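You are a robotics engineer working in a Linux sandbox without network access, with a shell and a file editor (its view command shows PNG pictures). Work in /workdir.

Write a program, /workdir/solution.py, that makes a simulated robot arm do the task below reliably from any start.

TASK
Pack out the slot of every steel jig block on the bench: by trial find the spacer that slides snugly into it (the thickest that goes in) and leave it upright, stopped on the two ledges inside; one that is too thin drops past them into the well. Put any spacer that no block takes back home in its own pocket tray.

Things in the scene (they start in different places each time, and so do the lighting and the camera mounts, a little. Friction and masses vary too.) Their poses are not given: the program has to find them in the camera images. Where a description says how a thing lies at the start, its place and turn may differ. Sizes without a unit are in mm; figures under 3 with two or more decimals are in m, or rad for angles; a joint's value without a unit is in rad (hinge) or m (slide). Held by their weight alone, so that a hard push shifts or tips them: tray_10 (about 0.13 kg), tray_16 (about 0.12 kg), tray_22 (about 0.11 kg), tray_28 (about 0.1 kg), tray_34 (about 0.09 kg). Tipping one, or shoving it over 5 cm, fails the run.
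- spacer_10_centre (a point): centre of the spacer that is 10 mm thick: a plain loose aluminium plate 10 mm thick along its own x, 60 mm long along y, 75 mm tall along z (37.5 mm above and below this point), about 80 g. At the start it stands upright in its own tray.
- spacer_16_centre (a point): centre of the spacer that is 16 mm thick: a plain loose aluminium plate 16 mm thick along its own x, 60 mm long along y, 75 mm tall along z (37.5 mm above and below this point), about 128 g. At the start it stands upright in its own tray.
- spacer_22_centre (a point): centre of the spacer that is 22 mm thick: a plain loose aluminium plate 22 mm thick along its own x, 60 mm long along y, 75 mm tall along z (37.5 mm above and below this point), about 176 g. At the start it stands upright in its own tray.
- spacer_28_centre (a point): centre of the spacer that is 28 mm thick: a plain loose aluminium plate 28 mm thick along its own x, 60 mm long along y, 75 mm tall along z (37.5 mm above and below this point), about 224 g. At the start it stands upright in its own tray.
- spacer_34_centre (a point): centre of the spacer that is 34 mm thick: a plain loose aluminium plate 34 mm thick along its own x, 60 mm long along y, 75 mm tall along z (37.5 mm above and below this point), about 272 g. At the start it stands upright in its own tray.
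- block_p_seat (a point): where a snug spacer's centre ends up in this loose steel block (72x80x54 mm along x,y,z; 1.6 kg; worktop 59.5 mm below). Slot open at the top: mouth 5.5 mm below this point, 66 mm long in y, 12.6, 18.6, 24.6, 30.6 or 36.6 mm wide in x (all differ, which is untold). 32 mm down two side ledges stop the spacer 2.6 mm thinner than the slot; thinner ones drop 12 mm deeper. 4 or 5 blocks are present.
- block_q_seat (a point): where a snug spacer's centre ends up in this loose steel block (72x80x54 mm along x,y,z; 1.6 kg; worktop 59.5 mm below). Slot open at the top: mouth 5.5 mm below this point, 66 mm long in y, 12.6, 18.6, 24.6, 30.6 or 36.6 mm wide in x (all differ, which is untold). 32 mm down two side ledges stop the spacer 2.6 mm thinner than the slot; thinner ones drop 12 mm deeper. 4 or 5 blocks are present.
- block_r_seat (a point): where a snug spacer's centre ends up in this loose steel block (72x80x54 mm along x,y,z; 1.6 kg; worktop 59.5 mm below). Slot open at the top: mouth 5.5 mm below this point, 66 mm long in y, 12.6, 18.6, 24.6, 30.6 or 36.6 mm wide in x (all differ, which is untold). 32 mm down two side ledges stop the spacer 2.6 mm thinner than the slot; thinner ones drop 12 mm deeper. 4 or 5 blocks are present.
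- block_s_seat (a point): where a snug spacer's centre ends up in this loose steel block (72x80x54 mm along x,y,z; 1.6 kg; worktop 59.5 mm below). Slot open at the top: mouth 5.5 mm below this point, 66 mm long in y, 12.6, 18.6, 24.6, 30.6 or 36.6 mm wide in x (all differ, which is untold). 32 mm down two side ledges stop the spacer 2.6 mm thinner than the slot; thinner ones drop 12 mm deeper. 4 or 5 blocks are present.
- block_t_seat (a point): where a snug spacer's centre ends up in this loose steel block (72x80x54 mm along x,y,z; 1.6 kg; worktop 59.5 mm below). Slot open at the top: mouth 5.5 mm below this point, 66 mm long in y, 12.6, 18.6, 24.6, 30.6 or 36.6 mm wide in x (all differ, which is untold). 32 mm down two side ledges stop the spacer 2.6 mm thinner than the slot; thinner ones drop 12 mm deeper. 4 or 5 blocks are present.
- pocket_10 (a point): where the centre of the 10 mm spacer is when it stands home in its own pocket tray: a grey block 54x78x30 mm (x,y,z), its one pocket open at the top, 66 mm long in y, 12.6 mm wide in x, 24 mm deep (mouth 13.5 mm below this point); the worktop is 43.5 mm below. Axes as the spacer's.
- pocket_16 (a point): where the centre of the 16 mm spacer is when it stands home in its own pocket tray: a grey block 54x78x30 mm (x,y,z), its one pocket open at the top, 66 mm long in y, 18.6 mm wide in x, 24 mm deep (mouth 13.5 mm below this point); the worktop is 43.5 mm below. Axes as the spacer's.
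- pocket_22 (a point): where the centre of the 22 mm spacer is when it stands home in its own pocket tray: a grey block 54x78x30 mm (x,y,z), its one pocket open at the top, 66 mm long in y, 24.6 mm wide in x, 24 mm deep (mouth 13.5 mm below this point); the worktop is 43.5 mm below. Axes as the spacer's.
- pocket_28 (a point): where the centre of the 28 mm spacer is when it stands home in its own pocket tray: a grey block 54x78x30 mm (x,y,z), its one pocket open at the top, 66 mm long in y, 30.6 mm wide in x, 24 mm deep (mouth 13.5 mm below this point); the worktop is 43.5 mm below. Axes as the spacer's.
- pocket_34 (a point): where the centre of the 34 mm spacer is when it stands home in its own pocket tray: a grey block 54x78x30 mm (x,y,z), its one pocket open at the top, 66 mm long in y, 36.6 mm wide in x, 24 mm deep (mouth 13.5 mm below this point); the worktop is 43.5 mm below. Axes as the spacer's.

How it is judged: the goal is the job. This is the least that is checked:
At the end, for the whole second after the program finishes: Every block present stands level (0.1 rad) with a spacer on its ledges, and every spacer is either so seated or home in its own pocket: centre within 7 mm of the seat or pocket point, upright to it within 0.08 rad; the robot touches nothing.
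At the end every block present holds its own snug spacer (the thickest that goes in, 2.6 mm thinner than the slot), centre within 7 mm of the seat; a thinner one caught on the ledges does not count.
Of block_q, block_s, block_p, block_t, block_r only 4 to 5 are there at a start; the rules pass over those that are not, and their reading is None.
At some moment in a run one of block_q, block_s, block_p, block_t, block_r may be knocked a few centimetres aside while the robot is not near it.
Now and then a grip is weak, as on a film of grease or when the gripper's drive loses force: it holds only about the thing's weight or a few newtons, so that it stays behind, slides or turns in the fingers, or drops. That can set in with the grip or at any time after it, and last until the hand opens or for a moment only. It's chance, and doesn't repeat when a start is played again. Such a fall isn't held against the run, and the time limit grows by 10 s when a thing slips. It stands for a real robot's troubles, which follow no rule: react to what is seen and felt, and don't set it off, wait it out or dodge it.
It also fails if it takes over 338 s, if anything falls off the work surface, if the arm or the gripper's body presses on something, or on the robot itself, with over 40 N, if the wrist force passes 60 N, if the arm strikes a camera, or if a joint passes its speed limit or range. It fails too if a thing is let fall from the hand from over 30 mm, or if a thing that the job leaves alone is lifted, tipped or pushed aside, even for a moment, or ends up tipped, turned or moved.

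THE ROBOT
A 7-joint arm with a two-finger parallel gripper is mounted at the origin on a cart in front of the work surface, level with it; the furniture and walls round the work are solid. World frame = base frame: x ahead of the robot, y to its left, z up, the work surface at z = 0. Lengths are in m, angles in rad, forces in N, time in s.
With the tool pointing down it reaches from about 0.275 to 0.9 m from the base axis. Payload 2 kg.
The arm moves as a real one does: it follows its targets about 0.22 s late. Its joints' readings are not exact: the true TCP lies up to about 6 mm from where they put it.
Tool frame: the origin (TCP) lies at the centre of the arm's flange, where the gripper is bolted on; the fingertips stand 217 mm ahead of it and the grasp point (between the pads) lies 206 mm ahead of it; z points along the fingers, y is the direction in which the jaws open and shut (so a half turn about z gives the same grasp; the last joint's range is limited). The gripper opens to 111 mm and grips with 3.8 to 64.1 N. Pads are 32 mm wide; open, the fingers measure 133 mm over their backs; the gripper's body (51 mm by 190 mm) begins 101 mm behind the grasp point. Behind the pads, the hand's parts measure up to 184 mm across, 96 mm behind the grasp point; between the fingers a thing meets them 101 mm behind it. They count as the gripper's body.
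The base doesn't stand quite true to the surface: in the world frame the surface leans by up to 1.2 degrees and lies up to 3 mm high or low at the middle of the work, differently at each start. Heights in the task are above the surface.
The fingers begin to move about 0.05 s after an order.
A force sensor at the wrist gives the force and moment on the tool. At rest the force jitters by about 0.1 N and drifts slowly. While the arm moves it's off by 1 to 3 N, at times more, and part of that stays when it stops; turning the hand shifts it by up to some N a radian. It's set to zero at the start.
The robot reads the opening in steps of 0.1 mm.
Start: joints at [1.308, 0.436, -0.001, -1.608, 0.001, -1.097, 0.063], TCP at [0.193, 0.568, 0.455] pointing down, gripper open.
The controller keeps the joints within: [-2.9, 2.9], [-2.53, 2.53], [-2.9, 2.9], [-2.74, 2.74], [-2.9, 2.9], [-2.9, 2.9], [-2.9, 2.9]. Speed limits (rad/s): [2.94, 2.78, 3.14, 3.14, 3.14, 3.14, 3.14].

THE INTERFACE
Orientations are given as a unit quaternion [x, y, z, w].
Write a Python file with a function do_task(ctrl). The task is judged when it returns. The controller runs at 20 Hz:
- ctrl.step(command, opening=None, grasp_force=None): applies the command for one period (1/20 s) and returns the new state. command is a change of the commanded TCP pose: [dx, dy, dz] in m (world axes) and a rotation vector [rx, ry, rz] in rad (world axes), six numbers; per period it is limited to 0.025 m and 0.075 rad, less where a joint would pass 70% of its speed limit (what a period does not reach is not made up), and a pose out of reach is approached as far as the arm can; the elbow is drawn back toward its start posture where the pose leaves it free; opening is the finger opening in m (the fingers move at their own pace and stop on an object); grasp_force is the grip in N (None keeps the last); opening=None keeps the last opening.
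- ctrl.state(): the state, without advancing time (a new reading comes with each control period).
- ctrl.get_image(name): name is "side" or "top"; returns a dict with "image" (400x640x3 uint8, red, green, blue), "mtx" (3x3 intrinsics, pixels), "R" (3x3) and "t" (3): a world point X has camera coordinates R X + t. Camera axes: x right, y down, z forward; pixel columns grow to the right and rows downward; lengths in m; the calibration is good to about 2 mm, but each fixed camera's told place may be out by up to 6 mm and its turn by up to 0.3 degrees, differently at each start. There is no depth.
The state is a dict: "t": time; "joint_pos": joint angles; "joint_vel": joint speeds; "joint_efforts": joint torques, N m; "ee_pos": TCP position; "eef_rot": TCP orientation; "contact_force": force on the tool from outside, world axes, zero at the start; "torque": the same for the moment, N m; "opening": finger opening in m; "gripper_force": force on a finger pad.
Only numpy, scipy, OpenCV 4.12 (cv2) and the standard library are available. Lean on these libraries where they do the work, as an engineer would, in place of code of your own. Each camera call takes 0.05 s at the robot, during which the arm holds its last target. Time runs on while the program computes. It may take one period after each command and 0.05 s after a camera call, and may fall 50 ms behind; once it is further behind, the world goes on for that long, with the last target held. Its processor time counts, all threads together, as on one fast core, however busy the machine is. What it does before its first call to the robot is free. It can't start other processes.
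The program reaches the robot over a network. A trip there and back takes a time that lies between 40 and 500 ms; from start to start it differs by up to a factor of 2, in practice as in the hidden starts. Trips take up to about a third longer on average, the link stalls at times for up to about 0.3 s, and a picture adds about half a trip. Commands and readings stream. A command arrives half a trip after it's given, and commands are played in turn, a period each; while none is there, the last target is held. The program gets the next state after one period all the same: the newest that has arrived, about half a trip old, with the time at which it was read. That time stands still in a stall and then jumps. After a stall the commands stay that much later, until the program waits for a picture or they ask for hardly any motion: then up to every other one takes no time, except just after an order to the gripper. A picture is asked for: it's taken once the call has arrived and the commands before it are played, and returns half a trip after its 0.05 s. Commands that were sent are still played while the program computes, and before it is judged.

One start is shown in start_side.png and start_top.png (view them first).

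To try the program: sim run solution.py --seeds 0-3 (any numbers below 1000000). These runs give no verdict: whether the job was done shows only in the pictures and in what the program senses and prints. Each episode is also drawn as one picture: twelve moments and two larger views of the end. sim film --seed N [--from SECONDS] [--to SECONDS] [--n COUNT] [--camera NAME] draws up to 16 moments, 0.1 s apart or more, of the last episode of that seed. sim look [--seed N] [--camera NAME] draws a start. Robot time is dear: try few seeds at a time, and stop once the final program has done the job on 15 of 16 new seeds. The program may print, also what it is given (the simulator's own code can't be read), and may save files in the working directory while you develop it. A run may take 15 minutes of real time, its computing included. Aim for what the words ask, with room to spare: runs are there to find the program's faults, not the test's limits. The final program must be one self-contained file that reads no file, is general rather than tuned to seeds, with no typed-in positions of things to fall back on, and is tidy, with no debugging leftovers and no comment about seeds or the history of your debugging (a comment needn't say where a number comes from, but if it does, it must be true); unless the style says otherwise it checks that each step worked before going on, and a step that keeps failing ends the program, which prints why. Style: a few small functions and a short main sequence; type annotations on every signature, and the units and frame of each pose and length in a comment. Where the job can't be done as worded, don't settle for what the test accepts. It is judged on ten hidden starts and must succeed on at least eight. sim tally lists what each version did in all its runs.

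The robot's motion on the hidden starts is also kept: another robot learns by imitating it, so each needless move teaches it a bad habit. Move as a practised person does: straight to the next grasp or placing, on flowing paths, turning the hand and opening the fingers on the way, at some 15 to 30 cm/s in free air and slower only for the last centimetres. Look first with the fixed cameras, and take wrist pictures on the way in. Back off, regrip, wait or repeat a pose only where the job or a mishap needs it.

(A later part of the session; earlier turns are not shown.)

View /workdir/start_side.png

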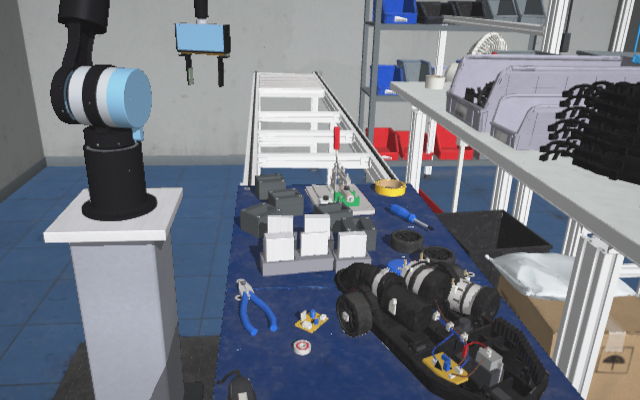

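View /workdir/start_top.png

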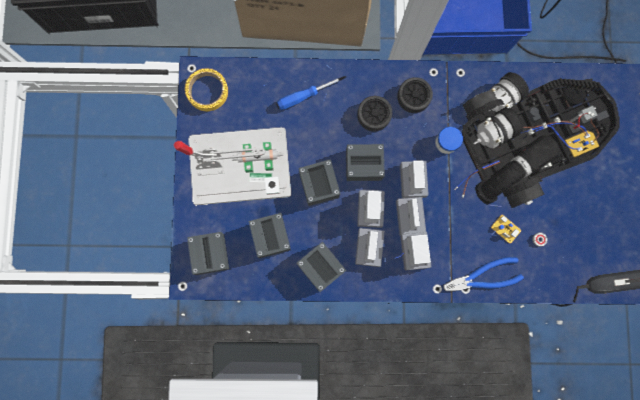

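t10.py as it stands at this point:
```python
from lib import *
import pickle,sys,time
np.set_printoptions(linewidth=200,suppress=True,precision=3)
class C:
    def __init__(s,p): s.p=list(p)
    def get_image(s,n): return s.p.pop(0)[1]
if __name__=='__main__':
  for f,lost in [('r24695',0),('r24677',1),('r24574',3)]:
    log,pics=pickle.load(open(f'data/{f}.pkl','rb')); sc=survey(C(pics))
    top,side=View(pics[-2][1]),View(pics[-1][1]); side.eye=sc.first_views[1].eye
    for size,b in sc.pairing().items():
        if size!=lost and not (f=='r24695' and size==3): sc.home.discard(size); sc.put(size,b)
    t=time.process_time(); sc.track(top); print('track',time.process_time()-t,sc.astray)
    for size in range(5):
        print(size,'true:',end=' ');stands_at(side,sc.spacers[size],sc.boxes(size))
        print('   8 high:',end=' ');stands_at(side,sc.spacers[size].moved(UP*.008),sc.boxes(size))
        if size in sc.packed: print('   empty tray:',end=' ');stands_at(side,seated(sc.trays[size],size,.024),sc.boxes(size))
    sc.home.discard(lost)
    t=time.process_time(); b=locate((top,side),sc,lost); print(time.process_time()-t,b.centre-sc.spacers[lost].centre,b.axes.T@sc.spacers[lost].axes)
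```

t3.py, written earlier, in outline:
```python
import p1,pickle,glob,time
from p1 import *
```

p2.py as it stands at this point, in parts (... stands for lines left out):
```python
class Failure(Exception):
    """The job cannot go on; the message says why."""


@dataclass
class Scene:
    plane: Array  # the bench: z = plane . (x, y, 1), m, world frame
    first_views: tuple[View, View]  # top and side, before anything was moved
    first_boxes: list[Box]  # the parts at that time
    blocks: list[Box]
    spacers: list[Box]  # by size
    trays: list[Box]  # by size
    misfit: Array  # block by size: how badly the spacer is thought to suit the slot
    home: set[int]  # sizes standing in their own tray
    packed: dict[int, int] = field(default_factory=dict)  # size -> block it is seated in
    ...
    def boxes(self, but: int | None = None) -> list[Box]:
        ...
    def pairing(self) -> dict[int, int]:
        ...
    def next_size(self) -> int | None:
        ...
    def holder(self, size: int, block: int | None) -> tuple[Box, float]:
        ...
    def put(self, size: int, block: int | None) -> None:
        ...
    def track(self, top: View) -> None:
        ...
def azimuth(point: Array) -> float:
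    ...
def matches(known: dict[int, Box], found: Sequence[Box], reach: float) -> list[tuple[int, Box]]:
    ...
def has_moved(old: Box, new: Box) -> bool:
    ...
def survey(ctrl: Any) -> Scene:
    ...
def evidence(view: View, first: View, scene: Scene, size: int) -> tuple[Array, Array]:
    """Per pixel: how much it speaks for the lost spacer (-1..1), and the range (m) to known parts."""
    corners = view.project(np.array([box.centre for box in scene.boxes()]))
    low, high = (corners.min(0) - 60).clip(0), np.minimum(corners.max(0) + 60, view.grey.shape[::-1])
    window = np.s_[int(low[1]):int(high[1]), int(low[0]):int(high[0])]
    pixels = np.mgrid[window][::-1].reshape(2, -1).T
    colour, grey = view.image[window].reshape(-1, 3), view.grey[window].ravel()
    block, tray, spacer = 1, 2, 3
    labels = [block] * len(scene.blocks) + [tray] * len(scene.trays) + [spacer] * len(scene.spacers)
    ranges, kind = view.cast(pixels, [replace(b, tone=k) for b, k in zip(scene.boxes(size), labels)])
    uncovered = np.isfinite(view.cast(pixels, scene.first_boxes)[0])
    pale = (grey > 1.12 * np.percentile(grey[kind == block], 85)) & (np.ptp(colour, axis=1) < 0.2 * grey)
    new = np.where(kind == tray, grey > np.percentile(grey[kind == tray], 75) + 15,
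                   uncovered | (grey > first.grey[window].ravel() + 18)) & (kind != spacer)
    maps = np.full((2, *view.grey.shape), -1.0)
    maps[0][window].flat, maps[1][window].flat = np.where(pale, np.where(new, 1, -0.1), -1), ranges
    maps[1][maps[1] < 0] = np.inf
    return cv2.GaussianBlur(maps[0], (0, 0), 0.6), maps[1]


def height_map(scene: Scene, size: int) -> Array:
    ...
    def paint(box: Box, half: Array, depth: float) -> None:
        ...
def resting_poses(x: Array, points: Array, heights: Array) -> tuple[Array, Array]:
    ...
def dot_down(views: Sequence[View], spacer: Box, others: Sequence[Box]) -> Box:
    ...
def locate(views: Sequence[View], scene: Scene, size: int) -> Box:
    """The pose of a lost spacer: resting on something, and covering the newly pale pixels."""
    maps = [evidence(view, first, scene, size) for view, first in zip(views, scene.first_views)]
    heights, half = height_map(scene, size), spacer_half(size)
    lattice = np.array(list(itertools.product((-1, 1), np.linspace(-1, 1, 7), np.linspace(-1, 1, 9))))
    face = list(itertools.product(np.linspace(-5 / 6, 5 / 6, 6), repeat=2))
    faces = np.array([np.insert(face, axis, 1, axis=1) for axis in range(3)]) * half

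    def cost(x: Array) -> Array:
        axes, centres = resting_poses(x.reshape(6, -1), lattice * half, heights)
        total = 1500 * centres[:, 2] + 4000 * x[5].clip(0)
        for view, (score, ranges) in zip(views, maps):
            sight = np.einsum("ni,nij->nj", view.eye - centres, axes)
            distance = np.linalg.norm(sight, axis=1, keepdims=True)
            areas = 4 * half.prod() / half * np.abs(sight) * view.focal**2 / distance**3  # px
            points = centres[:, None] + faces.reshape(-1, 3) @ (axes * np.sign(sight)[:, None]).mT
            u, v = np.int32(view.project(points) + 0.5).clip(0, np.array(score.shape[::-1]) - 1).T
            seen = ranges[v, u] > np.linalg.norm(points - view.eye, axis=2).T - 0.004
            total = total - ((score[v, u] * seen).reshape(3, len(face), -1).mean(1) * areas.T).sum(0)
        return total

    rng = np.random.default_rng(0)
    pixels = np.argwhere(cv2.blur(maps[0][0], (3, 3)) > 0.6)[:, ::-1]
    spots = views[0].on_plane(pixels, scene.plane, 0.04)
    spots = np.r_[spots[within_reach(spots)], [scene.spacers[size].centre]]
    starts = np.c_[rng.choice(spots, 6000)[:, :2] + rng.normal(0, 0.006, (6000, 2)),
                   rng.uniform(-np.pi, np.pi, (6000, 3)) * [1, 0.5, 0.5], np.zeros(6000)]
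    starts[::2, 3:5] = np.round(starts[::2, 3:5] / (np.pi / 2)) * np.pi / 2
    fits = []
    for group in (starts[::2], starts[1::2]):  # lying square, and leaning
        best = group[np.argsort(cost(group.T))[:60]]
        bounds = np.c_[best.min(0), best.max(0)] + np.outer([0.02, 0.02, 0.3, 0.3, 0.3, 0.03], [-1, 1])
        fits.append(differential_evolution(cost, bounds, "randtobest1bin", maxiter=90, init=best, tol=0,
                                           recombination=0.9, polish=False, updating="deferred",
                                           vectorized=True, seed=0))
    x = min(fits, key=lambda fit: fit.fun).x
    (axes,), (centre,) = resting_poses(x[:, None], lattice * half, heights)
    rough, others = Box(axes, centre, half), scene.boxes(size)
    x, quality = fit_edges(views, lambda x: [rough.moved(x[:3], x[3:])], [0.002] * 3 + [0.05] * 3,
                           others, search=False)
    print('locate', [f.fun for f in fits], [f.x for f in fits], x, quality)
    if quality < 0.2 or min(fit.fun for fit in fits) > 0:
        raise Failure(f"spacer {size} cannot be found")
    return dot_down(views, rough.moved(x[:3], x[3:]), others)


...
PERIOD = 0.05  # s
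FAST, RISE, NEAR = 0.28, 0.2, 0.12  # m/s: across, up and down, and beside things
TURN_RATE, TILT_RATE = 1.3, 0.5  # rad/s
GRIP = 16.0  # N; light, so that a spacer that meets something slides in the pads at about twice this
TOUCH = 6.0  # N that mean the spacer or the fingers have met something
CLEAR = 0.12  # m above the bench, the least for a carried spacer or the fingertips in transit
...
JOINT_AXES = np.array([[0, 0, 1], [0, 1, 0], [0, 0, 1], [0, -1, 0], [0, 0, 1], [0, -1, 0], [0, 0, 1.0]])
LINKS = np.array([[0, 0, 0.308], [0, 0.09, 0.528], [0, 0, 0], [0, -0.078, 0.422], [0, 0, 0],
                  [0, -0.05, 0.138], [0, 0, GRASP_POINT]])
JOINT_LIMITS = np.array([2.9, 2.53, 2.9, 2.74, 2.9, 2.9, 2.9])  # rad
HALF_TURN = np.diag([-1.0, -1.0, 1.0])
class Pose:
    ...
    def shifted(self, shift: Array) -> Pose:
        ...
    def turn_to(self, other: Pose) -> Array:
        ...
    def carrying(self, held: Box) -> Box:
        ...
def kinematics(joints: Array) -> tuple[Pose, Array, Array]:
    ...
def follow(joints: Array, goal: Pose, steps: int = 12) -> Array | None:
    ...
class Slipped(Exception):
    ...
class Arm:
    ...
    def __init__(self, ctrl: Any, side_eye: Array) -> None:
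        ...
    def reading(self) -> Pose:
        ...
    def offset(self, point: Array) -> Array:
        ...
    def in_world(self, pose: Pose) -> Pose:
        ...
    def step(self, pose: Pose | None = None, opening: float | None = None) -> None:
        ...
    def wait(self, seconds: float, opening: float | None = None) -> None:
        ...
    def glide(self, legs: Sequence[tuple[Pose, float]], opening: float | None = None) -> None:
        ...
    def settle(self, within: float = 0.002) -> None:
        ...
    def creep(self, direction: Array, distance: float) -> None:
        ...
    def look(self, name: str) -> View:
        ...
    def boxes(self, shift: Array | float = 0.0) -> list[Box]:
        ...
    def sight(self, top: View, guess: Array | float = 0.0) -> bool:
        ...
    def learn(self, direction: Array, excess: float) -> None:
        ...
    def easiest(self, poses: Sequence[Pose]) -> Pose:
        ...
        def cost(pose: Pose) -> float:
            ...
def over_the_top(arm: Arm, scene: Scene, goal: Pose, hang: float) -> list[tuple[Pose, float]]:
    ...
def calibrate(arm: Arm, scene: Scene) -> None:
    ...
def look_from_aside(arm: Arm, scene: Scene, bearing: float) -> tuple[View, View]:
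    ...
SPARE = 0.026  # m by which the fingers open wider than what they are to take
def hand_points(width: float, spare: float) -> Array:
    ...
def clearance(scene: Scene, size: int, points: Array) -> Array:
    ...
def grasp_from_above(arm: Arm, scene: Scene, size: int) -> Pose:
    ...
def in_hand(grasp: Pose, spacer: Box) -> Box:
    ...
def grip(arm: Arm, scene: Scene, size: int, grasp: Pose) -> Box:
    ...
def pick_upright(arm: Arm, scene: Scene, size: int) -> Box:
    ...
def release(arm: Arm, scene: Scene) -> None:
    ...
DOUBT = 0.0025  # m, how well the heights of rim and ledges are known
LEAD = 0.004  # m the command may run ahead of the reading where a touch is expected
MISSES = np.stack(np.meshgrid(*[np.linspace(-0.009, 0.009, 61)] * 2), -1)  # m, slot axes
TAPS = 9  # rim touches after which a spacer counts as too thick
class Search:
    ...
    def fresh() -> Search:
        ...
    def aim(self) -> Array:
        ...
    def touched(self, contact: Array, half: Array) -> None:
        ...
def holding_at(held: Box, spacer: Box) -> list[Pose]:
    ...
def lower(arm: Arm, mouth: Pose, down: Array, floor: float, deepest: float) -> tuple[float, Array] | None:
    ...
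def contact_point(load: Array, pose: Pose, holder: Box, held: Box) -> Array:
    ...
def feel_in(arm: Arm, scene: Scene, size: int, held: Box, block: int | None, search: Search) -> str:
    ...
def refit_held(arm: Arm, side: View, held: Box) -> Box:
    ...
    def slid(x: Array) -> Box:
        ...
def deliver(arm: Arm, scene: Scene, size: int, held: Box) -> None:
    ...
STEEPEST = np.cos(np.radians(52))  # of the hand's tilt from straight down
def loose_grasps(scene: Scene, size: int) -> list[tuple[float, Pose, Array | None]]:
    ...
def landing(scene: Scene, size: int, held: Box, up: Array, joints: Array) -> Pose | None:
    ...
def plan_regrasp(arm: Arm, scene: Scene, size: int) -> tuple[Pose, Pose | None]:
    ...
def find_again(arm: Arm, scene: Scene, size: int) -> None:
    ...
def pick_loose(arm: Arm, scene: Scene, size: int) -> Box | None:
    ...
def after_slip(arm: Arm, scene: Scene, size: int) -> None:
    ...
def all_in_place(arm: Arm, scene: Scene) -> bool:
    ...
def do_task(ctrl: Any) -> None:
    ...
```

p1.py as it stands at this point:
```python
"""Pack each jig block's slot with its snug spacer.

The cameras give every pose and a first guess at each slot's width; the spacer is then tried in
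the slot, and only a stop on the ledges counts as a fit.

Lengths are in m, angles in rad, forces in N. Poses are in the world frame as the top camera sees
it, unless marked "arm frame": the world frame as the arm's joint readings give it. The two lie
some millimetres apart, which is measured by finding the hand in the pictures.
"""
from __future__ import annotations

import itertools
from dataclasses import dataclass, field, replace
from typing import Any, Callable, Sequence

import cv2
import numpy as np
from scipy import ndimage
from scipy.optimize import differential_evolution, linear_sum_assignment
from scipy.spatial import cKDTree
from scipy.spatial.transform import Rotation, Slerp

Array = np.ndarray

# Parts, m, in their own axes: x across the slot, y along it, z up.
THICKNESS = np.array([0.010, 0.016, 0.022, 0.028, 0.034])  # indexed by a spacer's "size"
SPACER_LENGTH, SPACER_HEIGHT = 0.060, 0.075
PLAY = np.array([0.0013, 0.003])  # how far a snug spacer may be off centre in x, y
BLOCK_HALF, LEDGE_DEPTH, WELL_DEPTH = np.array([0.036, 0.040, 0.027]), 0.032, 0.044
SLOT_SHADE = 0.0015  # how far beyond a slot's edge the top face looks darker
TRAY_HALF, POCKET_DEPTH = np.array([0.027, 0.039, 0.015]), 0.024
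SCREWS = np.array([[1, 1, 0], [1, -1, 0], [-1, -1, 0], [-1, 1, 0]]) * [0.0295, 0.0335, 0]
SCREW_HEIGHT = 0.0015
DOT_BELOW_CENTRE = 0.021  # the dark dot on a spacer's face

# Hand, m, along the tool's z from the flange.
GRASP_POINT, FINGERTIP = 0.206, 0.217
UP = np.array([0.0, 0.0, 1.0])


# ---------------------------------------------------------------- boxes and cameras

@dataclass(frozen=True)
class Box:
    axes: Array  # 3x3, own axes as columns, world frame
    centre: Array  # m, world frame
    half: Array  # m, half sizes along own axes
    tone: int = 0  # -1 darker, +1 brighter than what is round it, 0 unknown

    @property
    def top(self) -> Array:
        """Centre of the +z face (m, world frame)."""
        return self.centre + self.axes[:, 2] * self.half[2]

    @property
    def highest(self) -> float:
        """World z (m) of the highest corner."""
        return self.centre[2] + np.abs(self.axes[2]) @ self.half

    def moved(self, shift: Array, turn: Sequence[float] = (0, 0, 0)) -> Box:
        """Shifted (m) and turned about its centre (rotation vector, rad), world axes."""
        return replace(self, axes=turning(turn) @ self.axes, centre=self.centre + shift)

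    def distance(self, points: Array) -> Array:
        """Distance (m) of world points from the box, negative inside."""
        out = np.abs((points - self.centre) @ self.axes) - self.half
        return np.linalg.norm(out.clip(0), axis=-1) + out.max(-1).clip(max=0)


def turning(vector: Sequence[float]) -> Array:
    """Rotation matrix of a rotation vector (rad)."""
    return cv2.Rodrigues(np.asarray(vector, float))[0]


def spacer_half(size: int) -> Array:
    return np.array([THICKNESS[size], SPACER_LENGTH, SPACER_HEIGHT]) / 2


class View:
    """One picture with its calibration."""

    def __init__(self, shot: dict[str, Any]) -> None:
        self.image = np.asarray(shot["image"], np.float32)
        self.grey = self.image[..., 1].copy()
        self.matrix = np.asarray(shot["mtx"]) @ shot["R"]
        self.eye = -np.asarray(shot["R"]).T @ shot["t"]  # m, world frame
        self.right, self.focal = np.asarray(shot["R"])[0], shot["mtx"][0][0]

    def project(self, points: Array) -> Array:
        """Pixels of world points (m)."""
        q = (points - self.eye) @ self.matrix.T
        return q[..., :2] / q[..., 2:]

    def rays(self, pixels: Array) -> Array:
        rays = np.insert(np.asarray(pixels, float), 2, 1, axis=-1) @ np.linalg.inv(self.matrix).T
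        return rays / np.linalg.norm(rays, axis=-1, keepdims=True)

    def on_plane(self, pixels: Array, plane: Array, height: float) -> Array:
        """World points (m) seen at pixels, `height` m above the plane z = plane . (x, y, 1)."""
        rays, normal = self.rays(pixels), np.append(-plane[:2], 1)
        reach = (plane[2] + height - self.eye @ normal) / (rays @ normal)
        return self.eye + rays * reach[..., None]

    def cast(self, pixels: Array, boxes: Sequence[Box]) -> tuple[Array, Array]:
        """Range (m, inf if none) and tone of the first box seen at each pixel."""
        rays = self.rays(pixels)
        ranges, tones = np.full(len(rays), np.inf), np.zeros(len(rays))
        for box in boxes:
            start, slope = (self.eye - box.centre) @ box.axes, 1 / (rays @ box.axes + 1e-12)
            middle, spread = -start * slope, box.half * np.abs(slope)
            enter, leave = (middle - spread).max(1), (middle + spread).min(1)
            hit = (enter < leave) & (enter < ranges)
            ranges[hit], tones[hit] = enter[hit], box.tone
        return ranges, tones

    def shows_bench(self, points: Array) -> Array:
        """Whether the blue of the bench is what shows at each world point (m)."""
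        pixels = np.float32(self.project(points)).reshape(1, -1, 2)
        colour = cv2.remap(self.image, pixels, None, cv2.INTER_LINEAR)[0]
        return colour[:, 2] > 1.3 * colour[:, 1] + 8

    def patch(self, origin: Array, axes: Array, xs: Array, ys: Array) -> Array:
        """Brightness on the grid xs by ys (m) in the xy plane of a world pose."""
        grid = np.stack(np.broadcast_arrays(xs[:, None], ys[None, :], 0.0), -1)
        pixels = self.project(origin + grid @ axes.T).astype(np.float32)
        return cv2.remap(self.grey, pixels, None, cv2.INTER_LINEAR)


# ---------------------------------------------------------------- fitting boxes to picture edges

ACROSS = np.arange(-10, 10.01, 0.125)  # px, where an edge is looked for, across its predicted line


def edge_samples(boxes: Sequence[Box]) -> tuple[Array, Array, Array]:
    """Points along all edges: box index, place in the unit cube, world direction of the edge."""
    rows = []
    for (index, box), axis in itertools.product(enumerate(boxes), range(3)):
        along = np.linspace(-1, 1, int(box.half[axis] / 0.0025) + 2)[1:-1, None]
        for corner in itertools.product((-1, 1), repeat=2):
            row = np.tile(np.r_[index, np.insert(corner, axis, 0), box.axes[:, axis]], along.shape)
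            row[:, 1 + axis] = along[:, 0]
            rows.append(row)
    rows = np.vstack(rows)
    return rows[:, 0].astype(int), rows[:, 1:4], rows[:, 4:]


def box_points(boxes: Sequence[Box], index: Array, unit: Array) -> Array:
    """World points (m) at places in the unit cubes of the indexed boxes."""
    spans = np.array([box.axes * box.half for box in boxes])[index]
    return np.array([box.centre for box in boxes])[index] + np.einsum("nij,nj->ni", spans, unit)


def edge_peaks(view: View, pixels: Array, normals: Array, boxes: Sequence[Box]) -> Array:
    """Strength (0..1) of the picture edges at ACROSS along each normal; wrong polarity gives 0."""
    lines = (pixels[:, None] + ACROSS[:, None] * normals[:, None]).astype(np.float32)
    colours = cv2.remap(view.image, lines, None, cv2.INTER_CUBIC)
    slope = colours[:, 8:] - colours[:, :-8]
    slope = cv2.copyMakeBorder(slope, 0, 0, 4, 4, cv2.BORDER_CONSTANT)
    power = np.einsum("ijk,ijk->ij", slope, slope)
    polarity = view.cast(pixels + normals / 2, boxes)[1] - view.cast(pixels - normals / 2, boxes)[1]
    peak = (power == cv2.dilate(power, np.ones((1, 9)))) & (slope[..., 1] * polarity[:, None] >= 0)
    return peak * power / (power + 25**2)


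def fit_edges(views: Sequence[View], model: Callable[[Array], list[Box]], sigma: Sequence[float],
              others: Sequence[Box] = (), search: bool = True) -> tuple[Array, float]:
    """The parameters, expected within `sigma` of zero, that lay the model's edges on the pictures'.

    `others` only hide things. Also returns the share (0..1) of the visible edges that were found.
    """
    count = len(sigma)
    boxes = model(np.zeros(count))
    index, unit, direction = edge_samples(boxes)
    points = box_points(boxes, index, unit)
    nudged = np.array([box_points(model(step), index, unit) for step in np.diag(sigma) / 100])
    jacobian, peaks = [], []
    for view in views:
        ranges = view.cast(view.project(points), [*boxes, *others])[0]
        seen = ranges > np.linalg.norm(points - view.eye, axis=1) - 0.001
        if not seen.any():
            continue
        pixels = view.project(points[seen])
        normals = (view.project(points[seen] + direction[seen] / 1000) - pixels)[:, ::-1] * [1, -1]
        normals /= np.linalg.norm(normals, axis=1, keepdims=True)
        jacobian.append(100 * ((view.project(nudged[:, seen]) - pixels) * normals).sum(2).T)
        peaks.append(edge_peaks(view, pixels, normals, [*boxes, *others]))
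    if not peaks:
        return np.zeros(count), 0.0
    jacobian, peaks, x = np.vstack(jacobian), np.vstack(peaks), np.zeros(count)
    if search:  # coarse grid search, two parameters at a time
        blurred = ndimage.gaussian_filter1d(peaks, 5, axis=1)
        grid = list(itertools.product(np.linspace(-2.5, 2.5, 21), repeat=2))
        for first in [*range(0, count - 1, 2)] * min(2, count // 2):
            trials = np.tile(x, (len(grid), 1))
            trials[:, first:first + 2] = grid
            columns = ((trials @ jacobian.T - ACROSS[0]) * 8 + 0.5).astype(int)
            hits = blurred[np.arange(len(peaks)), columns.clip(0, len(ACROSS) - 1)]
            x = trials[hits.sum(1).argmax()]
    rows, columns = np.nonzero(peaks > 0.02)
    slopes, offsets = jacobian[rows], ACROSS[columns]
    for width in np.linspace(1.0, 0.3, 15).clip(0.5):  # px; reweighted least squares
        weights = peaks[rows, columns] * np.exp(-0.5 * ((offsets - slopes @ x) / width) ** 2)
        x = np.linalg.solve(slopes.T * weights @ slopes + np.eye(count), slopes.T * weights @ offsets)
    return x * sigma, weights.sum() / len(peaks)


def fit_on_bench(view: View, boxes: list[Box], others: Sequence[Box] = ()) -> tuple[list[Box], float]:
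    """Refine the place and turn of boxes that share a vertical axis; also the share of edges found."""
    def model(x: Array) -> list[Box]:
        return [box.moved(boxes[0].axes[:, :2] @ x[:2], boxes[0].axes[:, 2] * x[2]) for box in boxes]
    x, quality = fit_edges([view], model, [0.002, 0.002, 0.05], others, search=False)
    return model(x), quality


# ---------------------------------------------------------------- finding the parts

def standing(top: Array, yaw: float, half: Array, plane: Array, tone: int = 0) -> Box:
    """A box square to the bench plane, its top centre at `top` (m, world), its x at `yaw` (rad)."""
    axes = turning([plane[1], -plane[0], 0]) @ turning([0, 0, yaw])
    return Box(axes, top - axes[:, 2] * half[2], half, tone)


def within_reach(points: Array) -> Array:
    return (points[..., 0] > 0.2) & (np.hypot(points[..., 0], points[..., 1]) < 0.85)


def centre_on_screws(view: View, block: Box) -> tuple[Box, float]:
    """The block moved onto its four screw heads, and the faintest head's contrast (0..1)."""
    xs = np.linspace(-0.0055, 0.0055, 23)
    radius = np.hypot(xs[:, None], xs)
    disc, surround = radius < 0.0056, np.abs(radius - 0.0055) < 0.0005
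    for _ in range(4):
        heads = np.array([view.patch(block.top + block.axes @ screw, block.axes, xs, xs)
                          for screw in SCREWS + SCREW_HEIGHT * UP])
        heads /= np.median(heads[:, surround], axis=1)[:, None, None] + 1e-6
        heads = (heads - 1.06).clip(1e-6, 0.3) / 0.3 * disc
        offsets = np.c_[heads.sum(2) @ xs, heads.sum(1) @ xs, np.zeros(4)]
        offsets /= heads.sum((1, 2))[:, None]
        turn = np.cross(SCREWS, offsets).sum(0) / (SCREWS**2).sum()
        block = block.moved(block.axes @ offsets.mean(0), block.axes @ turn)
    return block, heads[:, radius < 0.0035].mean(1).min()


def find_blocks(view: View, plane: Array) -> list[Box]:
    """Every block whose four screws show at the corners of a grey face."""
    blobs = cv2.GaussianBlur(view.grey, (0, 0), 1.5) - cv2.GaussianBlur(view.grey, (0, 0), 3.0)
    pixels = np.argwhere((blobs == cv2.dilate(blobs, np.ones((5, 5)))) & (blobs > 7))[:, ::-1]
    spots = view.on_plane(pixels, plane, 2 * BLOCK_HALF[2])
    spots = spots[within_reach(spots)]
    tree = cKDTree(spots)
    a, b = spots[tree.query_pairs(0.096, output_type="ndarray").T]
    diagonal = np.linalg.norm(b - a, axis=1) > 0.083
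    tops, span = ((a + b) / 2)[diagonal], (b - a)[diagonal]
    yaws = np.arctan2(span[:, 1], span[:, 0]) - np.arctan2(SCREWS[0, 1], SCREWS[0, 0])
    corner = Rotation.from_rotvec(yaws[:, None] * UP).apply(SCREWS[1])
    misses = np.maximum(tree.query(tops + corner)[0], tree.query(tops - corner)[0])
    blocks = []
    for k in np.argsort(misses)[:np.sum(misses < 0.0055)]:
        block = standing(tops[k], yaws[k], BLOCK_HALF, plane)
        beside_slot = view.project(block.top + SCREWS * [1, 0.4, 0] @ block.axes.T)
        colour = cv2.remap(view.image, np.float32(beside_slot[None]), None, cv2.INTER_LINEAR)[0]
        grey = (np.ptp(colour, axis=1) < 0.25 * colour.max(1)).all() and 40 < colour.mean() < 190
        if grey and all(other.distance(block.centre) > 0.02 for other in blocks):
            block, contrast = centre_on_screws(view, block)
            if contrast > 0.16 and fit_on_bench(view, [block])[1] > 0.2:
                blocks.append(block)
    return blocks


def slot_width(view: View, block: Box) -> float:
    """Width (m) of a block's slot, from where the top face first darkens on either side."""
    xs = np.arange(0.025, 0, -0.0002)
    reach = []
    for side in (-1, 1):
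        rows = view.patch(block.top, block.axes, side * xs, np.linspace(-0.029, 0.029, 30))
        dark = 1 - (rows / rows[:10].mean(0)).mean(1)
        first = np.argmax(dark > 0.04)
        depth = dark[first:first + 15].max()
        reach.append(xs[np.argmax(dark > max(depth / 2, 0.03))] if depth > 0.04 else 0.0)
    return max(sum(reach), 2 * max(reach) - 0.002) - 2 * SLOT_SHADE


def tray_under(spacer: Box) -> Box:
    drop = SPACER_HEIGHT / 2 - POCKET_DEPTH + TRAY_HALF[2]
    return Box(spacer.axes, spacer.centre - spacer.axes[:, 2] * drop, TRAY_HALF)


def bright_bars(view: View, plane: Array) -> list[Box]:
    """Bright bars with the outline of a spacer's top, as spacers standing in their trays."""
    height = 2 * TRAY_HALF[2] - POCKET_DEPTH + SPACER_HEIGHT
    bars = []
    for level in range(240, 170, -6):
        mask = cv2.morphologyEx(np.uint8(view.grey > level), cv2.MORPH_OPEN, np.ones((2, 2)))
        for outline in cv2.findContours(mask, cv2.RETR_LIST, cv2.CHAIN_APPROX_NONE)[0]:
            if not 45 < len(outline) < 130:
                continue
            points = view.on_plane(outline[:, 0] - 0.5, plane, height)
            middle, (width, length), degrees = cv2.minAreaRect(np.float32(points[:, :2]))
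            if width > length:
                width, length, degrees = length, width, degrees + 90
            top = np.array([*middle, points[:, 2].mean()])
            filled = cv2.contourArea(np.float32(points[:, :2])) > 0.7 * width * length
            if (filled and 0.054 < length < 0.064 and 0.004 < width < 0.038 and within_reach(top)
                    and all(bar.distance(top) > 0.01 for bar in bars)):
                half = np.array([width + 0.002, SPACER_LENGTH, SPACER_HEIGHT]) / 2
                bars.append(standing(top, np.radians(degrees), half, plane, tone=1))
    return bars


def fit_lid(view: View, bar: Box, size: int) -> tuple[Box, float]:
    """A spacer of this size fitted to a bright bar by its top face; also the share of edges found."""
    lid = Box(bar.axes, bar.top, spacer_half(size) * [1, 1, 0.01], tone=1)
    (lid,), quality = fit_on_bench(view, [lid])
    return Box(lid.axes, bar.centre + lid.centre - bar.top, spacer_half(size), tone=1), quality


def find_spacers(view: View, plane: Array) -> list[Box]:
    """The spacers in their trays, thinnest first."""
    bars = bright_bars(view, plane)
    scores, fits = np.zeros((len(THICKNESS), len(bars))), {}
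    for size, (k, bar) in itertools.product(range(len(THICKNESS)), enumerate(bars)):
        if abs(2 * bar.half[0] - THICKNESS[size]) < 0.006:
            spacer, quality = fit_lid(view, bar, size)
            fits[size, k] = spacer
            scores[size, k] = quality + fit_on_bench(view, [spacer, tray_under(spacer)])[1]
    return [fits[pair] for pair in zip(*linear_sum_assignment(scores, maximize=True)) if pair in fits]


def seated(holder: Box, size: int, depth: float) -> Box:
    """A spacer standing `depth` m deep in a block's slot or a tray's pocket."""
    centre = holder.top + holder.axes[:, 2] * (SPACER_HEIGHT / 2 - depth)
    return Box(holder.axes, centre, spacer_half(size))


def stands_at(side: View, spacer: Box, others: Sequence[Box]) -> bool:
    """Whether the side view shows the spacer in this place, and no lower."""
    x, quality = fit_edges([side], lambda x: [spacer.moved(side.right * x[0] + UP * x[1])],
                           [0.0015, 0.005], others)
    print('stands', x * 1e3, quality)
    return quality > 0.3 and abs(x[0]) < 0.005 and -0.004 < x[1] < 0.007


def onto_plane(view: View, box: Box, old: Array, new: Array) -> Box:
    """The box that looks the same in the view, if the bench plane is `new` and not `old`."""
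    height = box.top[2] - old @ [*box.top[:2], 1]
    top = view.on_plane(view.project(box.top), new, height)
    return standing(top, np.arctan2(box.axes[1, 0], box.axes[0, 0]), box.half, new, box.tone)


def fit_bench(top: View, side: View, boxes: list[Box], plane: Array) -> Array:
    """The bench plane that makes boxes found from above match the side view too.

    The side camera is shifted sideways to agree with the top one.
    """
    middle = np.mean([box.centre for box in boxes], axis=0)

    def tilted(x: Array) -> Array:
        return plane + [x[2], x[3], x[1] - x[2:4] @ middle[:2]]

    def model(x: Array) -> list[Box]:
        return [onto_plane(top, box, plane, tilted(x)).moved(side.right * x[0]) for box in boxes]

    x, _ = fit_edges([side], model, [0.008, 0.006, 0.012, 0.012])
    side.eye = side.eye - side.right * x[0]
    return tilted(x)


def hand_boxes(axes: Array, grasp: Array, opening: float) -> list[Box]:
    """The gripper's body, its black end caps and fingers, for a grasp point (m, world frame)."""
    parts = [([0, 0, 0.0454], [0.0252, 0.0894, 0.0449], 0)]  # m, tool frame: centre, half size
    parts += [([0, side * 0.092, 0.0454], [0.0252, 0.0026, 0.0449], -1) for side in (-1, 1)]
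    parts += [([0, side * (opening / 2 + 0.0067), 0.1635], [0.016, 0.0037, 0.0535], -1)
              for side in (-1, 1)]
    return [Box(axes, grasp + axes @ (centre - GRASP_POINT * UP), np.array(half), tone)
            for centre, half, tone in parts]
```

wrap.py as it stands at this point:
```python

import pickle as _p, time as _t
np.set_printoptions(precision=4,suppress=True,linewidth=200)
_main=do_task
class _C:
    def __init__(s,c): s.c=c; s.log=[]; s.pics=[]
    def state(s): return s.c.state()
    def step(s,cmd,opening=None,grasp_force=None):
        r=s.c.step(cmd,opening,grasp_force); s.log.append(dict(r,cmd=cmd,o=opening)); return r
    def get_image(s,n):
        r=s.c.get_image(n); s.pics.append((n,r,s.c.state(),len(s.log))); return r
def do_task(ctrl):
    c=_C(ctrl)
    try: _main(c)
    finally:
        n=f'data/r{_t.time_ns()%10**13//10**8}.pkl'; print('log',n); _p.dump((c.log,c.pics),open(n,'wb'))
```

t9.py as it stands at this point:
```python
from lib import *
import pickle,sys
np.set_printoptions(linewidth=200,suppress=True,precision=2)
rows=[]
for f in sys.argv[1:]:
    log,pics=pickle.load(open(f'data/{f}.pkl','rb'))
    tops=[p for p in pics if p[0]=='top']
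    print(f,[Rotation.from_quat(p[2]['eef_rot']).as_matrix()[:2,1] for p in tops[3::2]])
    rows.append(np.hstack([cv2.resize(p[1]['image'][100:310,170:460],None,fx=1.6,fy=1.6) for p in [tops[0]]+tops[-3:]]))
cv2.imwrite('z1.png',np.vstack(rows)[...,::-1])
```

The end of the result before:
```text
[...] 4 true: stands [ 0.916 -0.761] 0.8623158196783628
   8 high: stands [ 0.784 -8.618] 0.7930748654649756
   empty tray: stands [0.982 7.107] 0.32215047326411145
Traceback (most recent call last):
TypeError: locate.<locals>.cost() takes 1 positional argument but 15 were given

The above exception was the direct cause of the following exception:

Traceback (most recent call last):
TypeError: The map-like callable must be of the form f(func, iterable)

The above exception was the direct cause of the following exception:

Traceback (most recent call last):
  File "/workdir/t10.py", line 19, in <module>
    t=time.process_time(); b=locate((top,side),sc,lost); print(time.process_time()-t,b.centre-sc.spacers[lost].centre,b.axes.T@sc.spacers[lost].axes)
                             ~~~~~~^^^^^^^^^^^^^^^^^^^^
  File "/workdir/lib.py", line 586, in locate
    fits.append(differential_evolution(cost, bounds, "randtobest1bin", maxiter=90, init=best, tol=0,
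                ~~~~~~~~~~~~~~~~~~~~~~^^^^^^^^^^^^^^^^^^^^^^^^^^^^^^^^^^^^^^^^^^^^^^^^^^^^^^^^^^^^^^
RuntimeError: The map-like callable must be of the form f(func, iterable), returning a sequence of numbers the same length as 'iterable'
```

```bash
cd /workdir; sed -i 's/bounds, "randtobest1bin", maxiter/bounds, strategy="randtobest1bin", maxiter/' p2.py; sed -i 's/return quality > 0.3 and abs(x\[0\])/return quality > 0.4 and abs(x[0])/' p1.py; cat p1.py p2.py > lib.py; OMP_NUM_THREADS=1 python3 t10.py | grep -v stands
cat > drop.py <<'E'

import random as _r
_step=Arm.step; _D={'n':0,'left':1,'at':_r.randint(22,40),'open':0}
def _st(self,pose=None,opening=None):
    if _D['left'] and self.holding:
        _D['n']+=1
        if _D['n']==_D['at']: _D['left']=0; _D['open']=5; print('DROP at',self.target.point)
    if _D['open']:
        _D['open']-=1; opening=(self.holding or 0)+.004 if _D['open'] else 0.
    _step(self,pose,opening)
Arm.step=_st
E
cat p1.py p2.py drop.py wrap.py > dev.py; sim run dev.py --seeds 12 | grep -v sight
```

```text
slot widths as seen, mm: [12.4 29.8 36.2 18.  25.4]
track 0.06220002299999994 set()
locate [np.float64(-274.26077768361193), np.float64(-278.74921573266323)] [array([ 0.417, -0.385,  1.659,  0.   , -0.055,  0.   ]), array([ 0.417, -0.385,  1.643,  0.012, -0.053,  0.   ])] [ 0.     0.    -0.002 -0.004  0.032 -0.023] 0.7528862404970666
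1.3157084239999999 [-0.001 -0.001 -0.   ] [[ 0.999  0.    -0.032]
 [-0.     1.    -0.011]
 [ 0.032  0.011  0.999]]
slot widths as seen, mm: [19.  25.4 31.8 13.  37.6]
block 4 has moved
track 0.06961827899999973 set()
locate [np.float64(161.66009293950506), np.float64(107.14747217136531)] [array([ 0.409, -0.27 , -0.049, -0.003, -0.075,  0.   ]), array([ 0.393, -0.273,  0.449, -0.783, -0.306,  0.   ])] [ 0.001 -0.001  0.002 -0.016 -0.016  0.017] 0.267746413923284
seed 12: ran (13.48 s, 1.32 s of it while the program computed)
  peaks (forces smoothed over 0.04 s; joint_speed as a share of its limit): {'wrist_N': 1.53, 'joint_speed': 0.4}
  printed:
    slot widths as seen, mm: [37.4 31.4 26.  14.8 19.8]
    DROP at [ 0.4763 -0.0527  0.1719]
    spacer 0 slipped 8.875
    stands [0.0123 8.9987] 0.3226666792413612
    locate [np.float64(-1089.3786710403442), np.float64(-1098.075020156258)] [array([ 0.5188, -0.1157,  1.4556, -1.7003,  1.6144,  0.    ]), array([ 0.5129, -0.1127,  0.0504, -1.7453, -0.1616,  0.    ])] [ 0.0022 -0.0013  0.0002 -0.0017  0.025  -0.007 ] 0.7399276033223005
    stopped: spacer 0 lies where the hand cannot take it
    log data/r31804.pkl
seed 12 drawn, picture: /workdir/pics/film_26_12.png
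1 run
Traceback (most recent call last):
  File "/workdir/t10.py", line 19, in <module>
    t=time.process_time(); b=locate((top,side),sc,lost); print(time.process_time()-t,b.centre-sc.spacers[lost].centre,b.axes.T@sc.spacers[lost].axes)
                             ~~~~~~^^^^^^^^^^^^^^^^^^^^
  File "/workdir/lib.py", line 596, in locate
    raise Failure(f"spacer {size} cannot be found")
lib.Failure: spacer 1 cannot be found
```

```bash
cd /workdir; cat > replay.py <<'E'
"""Re-run the current program on a logged run's pictures and states, drawing every locate."""
import sys,pickle,numpy as np,cv2,time
exec(open('p1.py').read()+open('p2.py').read())
from t3 import overlay
np.set_printoptions(linewidth=200,suppress=True,precision=3)
rows=[]
for f in sys.argv[1:]:
  for raw,sc,size,st in pickle.load(open(f'data/{f}.loc','rb')):
    def V(d):
        v=View.__new__(View); v.__dict__.update(d); return v
    B=lambda L:[Box(*b) for b in L]
    s=Scene(sc['plane'],tuple(map(V,sc['first_views'])),B(sc['first_boxes']),B(sc['blocks']),B(sc['spacers']),B(sc['trays']),sc['misfit'],sc['home'],sc['packed'])
    views=[V(d) for d in raw]; t=time.process_time()
    try: b=locate(views,s,size)
    except Failure as e: print(e); b=s.spacers[size]
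    print(f,size,b.centre,b.axes[2],time.process_time()-t); s.spacers[size]=b
    row=[]
    for v,fv in zip(views,s.first_views):
        c=v.project(b.centre).astype(int); r=45 if v is views[0] else 36; k=4 if v is views[0] else 5
        im=overlay(v,[b],k,(c[0]-r,c[1]-r,2*r,2*r),s.boxes(size)).copy()
        q=((v.project(b.centre-b.axes[:,2]*DOT_BELOW_CENTRE)-c+r)*k).astype(int); cv2.circle(im,tuple(q),4,(0,200,0),1)
        row.append(im)
        e=evidence(v,fv,s,size)[0][c[1]-r:c[1]+r,c[0]-r:c[0]+r]
        row.append(cv2.resize(np.uint8(np.dstack([e*127+127]*3)),(180,360)))
    rows.append(np.hstack(row))
    class A: pass
    a=A(); a.state={'joint_pos':st['joint_pos']}; a.target=kinematics(st['joint_pos'])[0]
    t=time.process_time(); g=loose_grasps(s,size); print('  grasps',len(g),[(round(m,2),u) for m,_,u in g[:2]],time.process_time()-t)
    t=time.process_time()
    try: plan_regrasp(a,s,size)
    except Failure as e: print(e)
    print('  plan time',time.process_time()-t)
cv2.imwrite('z1.png',np.vstack(rows))
E
cat >> wrap.py <<'E'

_loc=locate; _LOC=[]; _last={}
def locate(views,scene,size):
    B=lambda L:[(b.axes,b.centre,b.half,b.tone) for b in L]
    d=dict(plane=scene.plane,first_views=[v.__dict__ for v in scene.first_views],misfit=scene.misfit.copy(),home=set(scene.home),packed=dict(scene.packed),**{k:B(getattr(scene,k)) for k in('first_boxes','blocks','spacers','trays')})
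    _LOC.append(([v.__dict__ for v in views],d,size,_last['c'].state()))
    return _loc(views,scene,size)
def do_task(ctrl):
    c=_last['c']=_C(ctrl)
    try: _main(c)
    finally:
        n=f'data/r{_t.time_ns()%10**13//10**8}'; print('log',n); _p.dump((c.log,c.pics),open(n+'.pkl','wb')); _p.dump(_LOC,open(n+'.loc','wb'))
E
cat > t11.py <<'E'
from t10 import *
def dump(f,lost,seat):
    log,pics=pickle.load(open(f'data/{f}.pkl','rb')); scene=sc=survey(C(pics))
    top,side=View(pics[-2][1]),View(pics[-1][1]); side.eye=sc.first_views[1].eye
    for size,b in sc.pairing().items():
        if size in seat: sc.home.discard(size); sc.put(size,b)
    sc.home.discard(lost); sc.track(top)
    B=lambda L:[(b.axes,b.centre,b.half,b.tone) for b in L]
    d=dict(plane=scene.plane,first_views=[v.__dict__ for v in scene.first_views],misfit=scene.misfit.copy(),home=set(scene.home),packed=dict(scene.packed),**{k:B(getattr(scene,k)) for k in('first_boxes','blocks','spacers','trays')})
    pickle.dump([([top.__dict__,side.__dict__],d,lost,pics[-1][2])],open(f'data/{f}.loc','wb'))
dump('r24677',1,(0,2,3,4));dump('r24574',3,(0,1,4));dump('r31804',0,())
E
python3 t11.py; OMP_NUM_THREADS=1 python3 replay.py r24677 r24574 r31804
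```

View /workdir/z1.png

```text
slot widths as seen, mm: [19.  25.4 31.8 13.  37.6]
block 4 has moved
slot widths as seen, mm: [37.  20.  30.6 12.4]
slot widths as seen, mm: [37.4 31.4 26.  14.8 19.8]
locate [np.float64(161.66009293950506), np.float64(107.14747217136531)] [array([ 0.409, -0.27 , -0.049, -0.003, -0.075,  0.   ]), array([ 0.393, -0.273,  0.449, -0.783, -0.306,  0.   ])] [ 0.001 -0.001  0.002 -0.016 -0.016  0.017] 0.267746413923284
spacer 1 cannot be found
r24677 1 [ 0.392 -0.272  0.035] [-0.005 -0.019  1.   ] 1.110295755
  grasps 757 [(np.float64(13.25), None), (np.float64(13.24), None)] 0.5911968700000001
plan Pose(axes=array([[-0.104,  0.995,  0.012],
       [ 0.993,  0.103,  0.063],
       [ 0.061,  0.019, -0.998]]), point=array([ 0.392, -0.273,  0.058])) None None
  plan time 0.5511920799999999
locate [np.float64(-315.1413222772145), np.float64(-343.1086424504391)] [array([ 0.442, -0.379,  1.532,  0.   ,  0.021,  0.   ]), array([ 0.434, -0.383, -1.616, -0.228, -1.487,  0.   ])] [-0.    -0.     0.001 -0.016  0.032 -0.049] 0.46175281417158454
r24574 3 [ 0.434 -0.384  0.057] [ 0.244 -0.969  0.05 ] 1.1958905420000003
  grasps 974 [(np.float64(9.61), array([0., 0., 1.])), (np.float64(9.59), array([0., 0., 1.]))] 0.9296409729999997
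plan Pose(axes=array([[ 0.7  , -0.083, -0.71 ],
       [-0.231, -0.966, -0.114],
       [-0.676,  0.244, -0.695]]), point=array([ 0.461, -0.38 ,  0.08 ])) [0. 0. 1.] Pose(axes=array([[-0.664,  0.407, -0.627],
       [ 0.295,  0.914,  0.28 ],
       [ 0.687,  0.001, -0.727]]), point=array([0.472, 0.084, 0.122]))
  plan time 1.0423751429999992
locate [np.float64(-1089.3786710403442), np.float64(-1098.075020156258)] [array([ 0.519, -0.116,  1.456, -1.7  ,  1.614,  0.   ]), array([ 0.513, -0.113,  0.05 , -1.745, -0.162,  0.   ])] [ 0.002 -0.001  0.    -0.002  0.025 -0.007] 0.7399276033223005
r31804 0 [ 0.515 -0.114  0.011] [ 0.989 -0.023  0.147] 1.4083532740000004
  grasps 0 [] 0.3820339609999994
spacer 0 lies where the hand cannot take it
  plan time 0.3105424800000005
```

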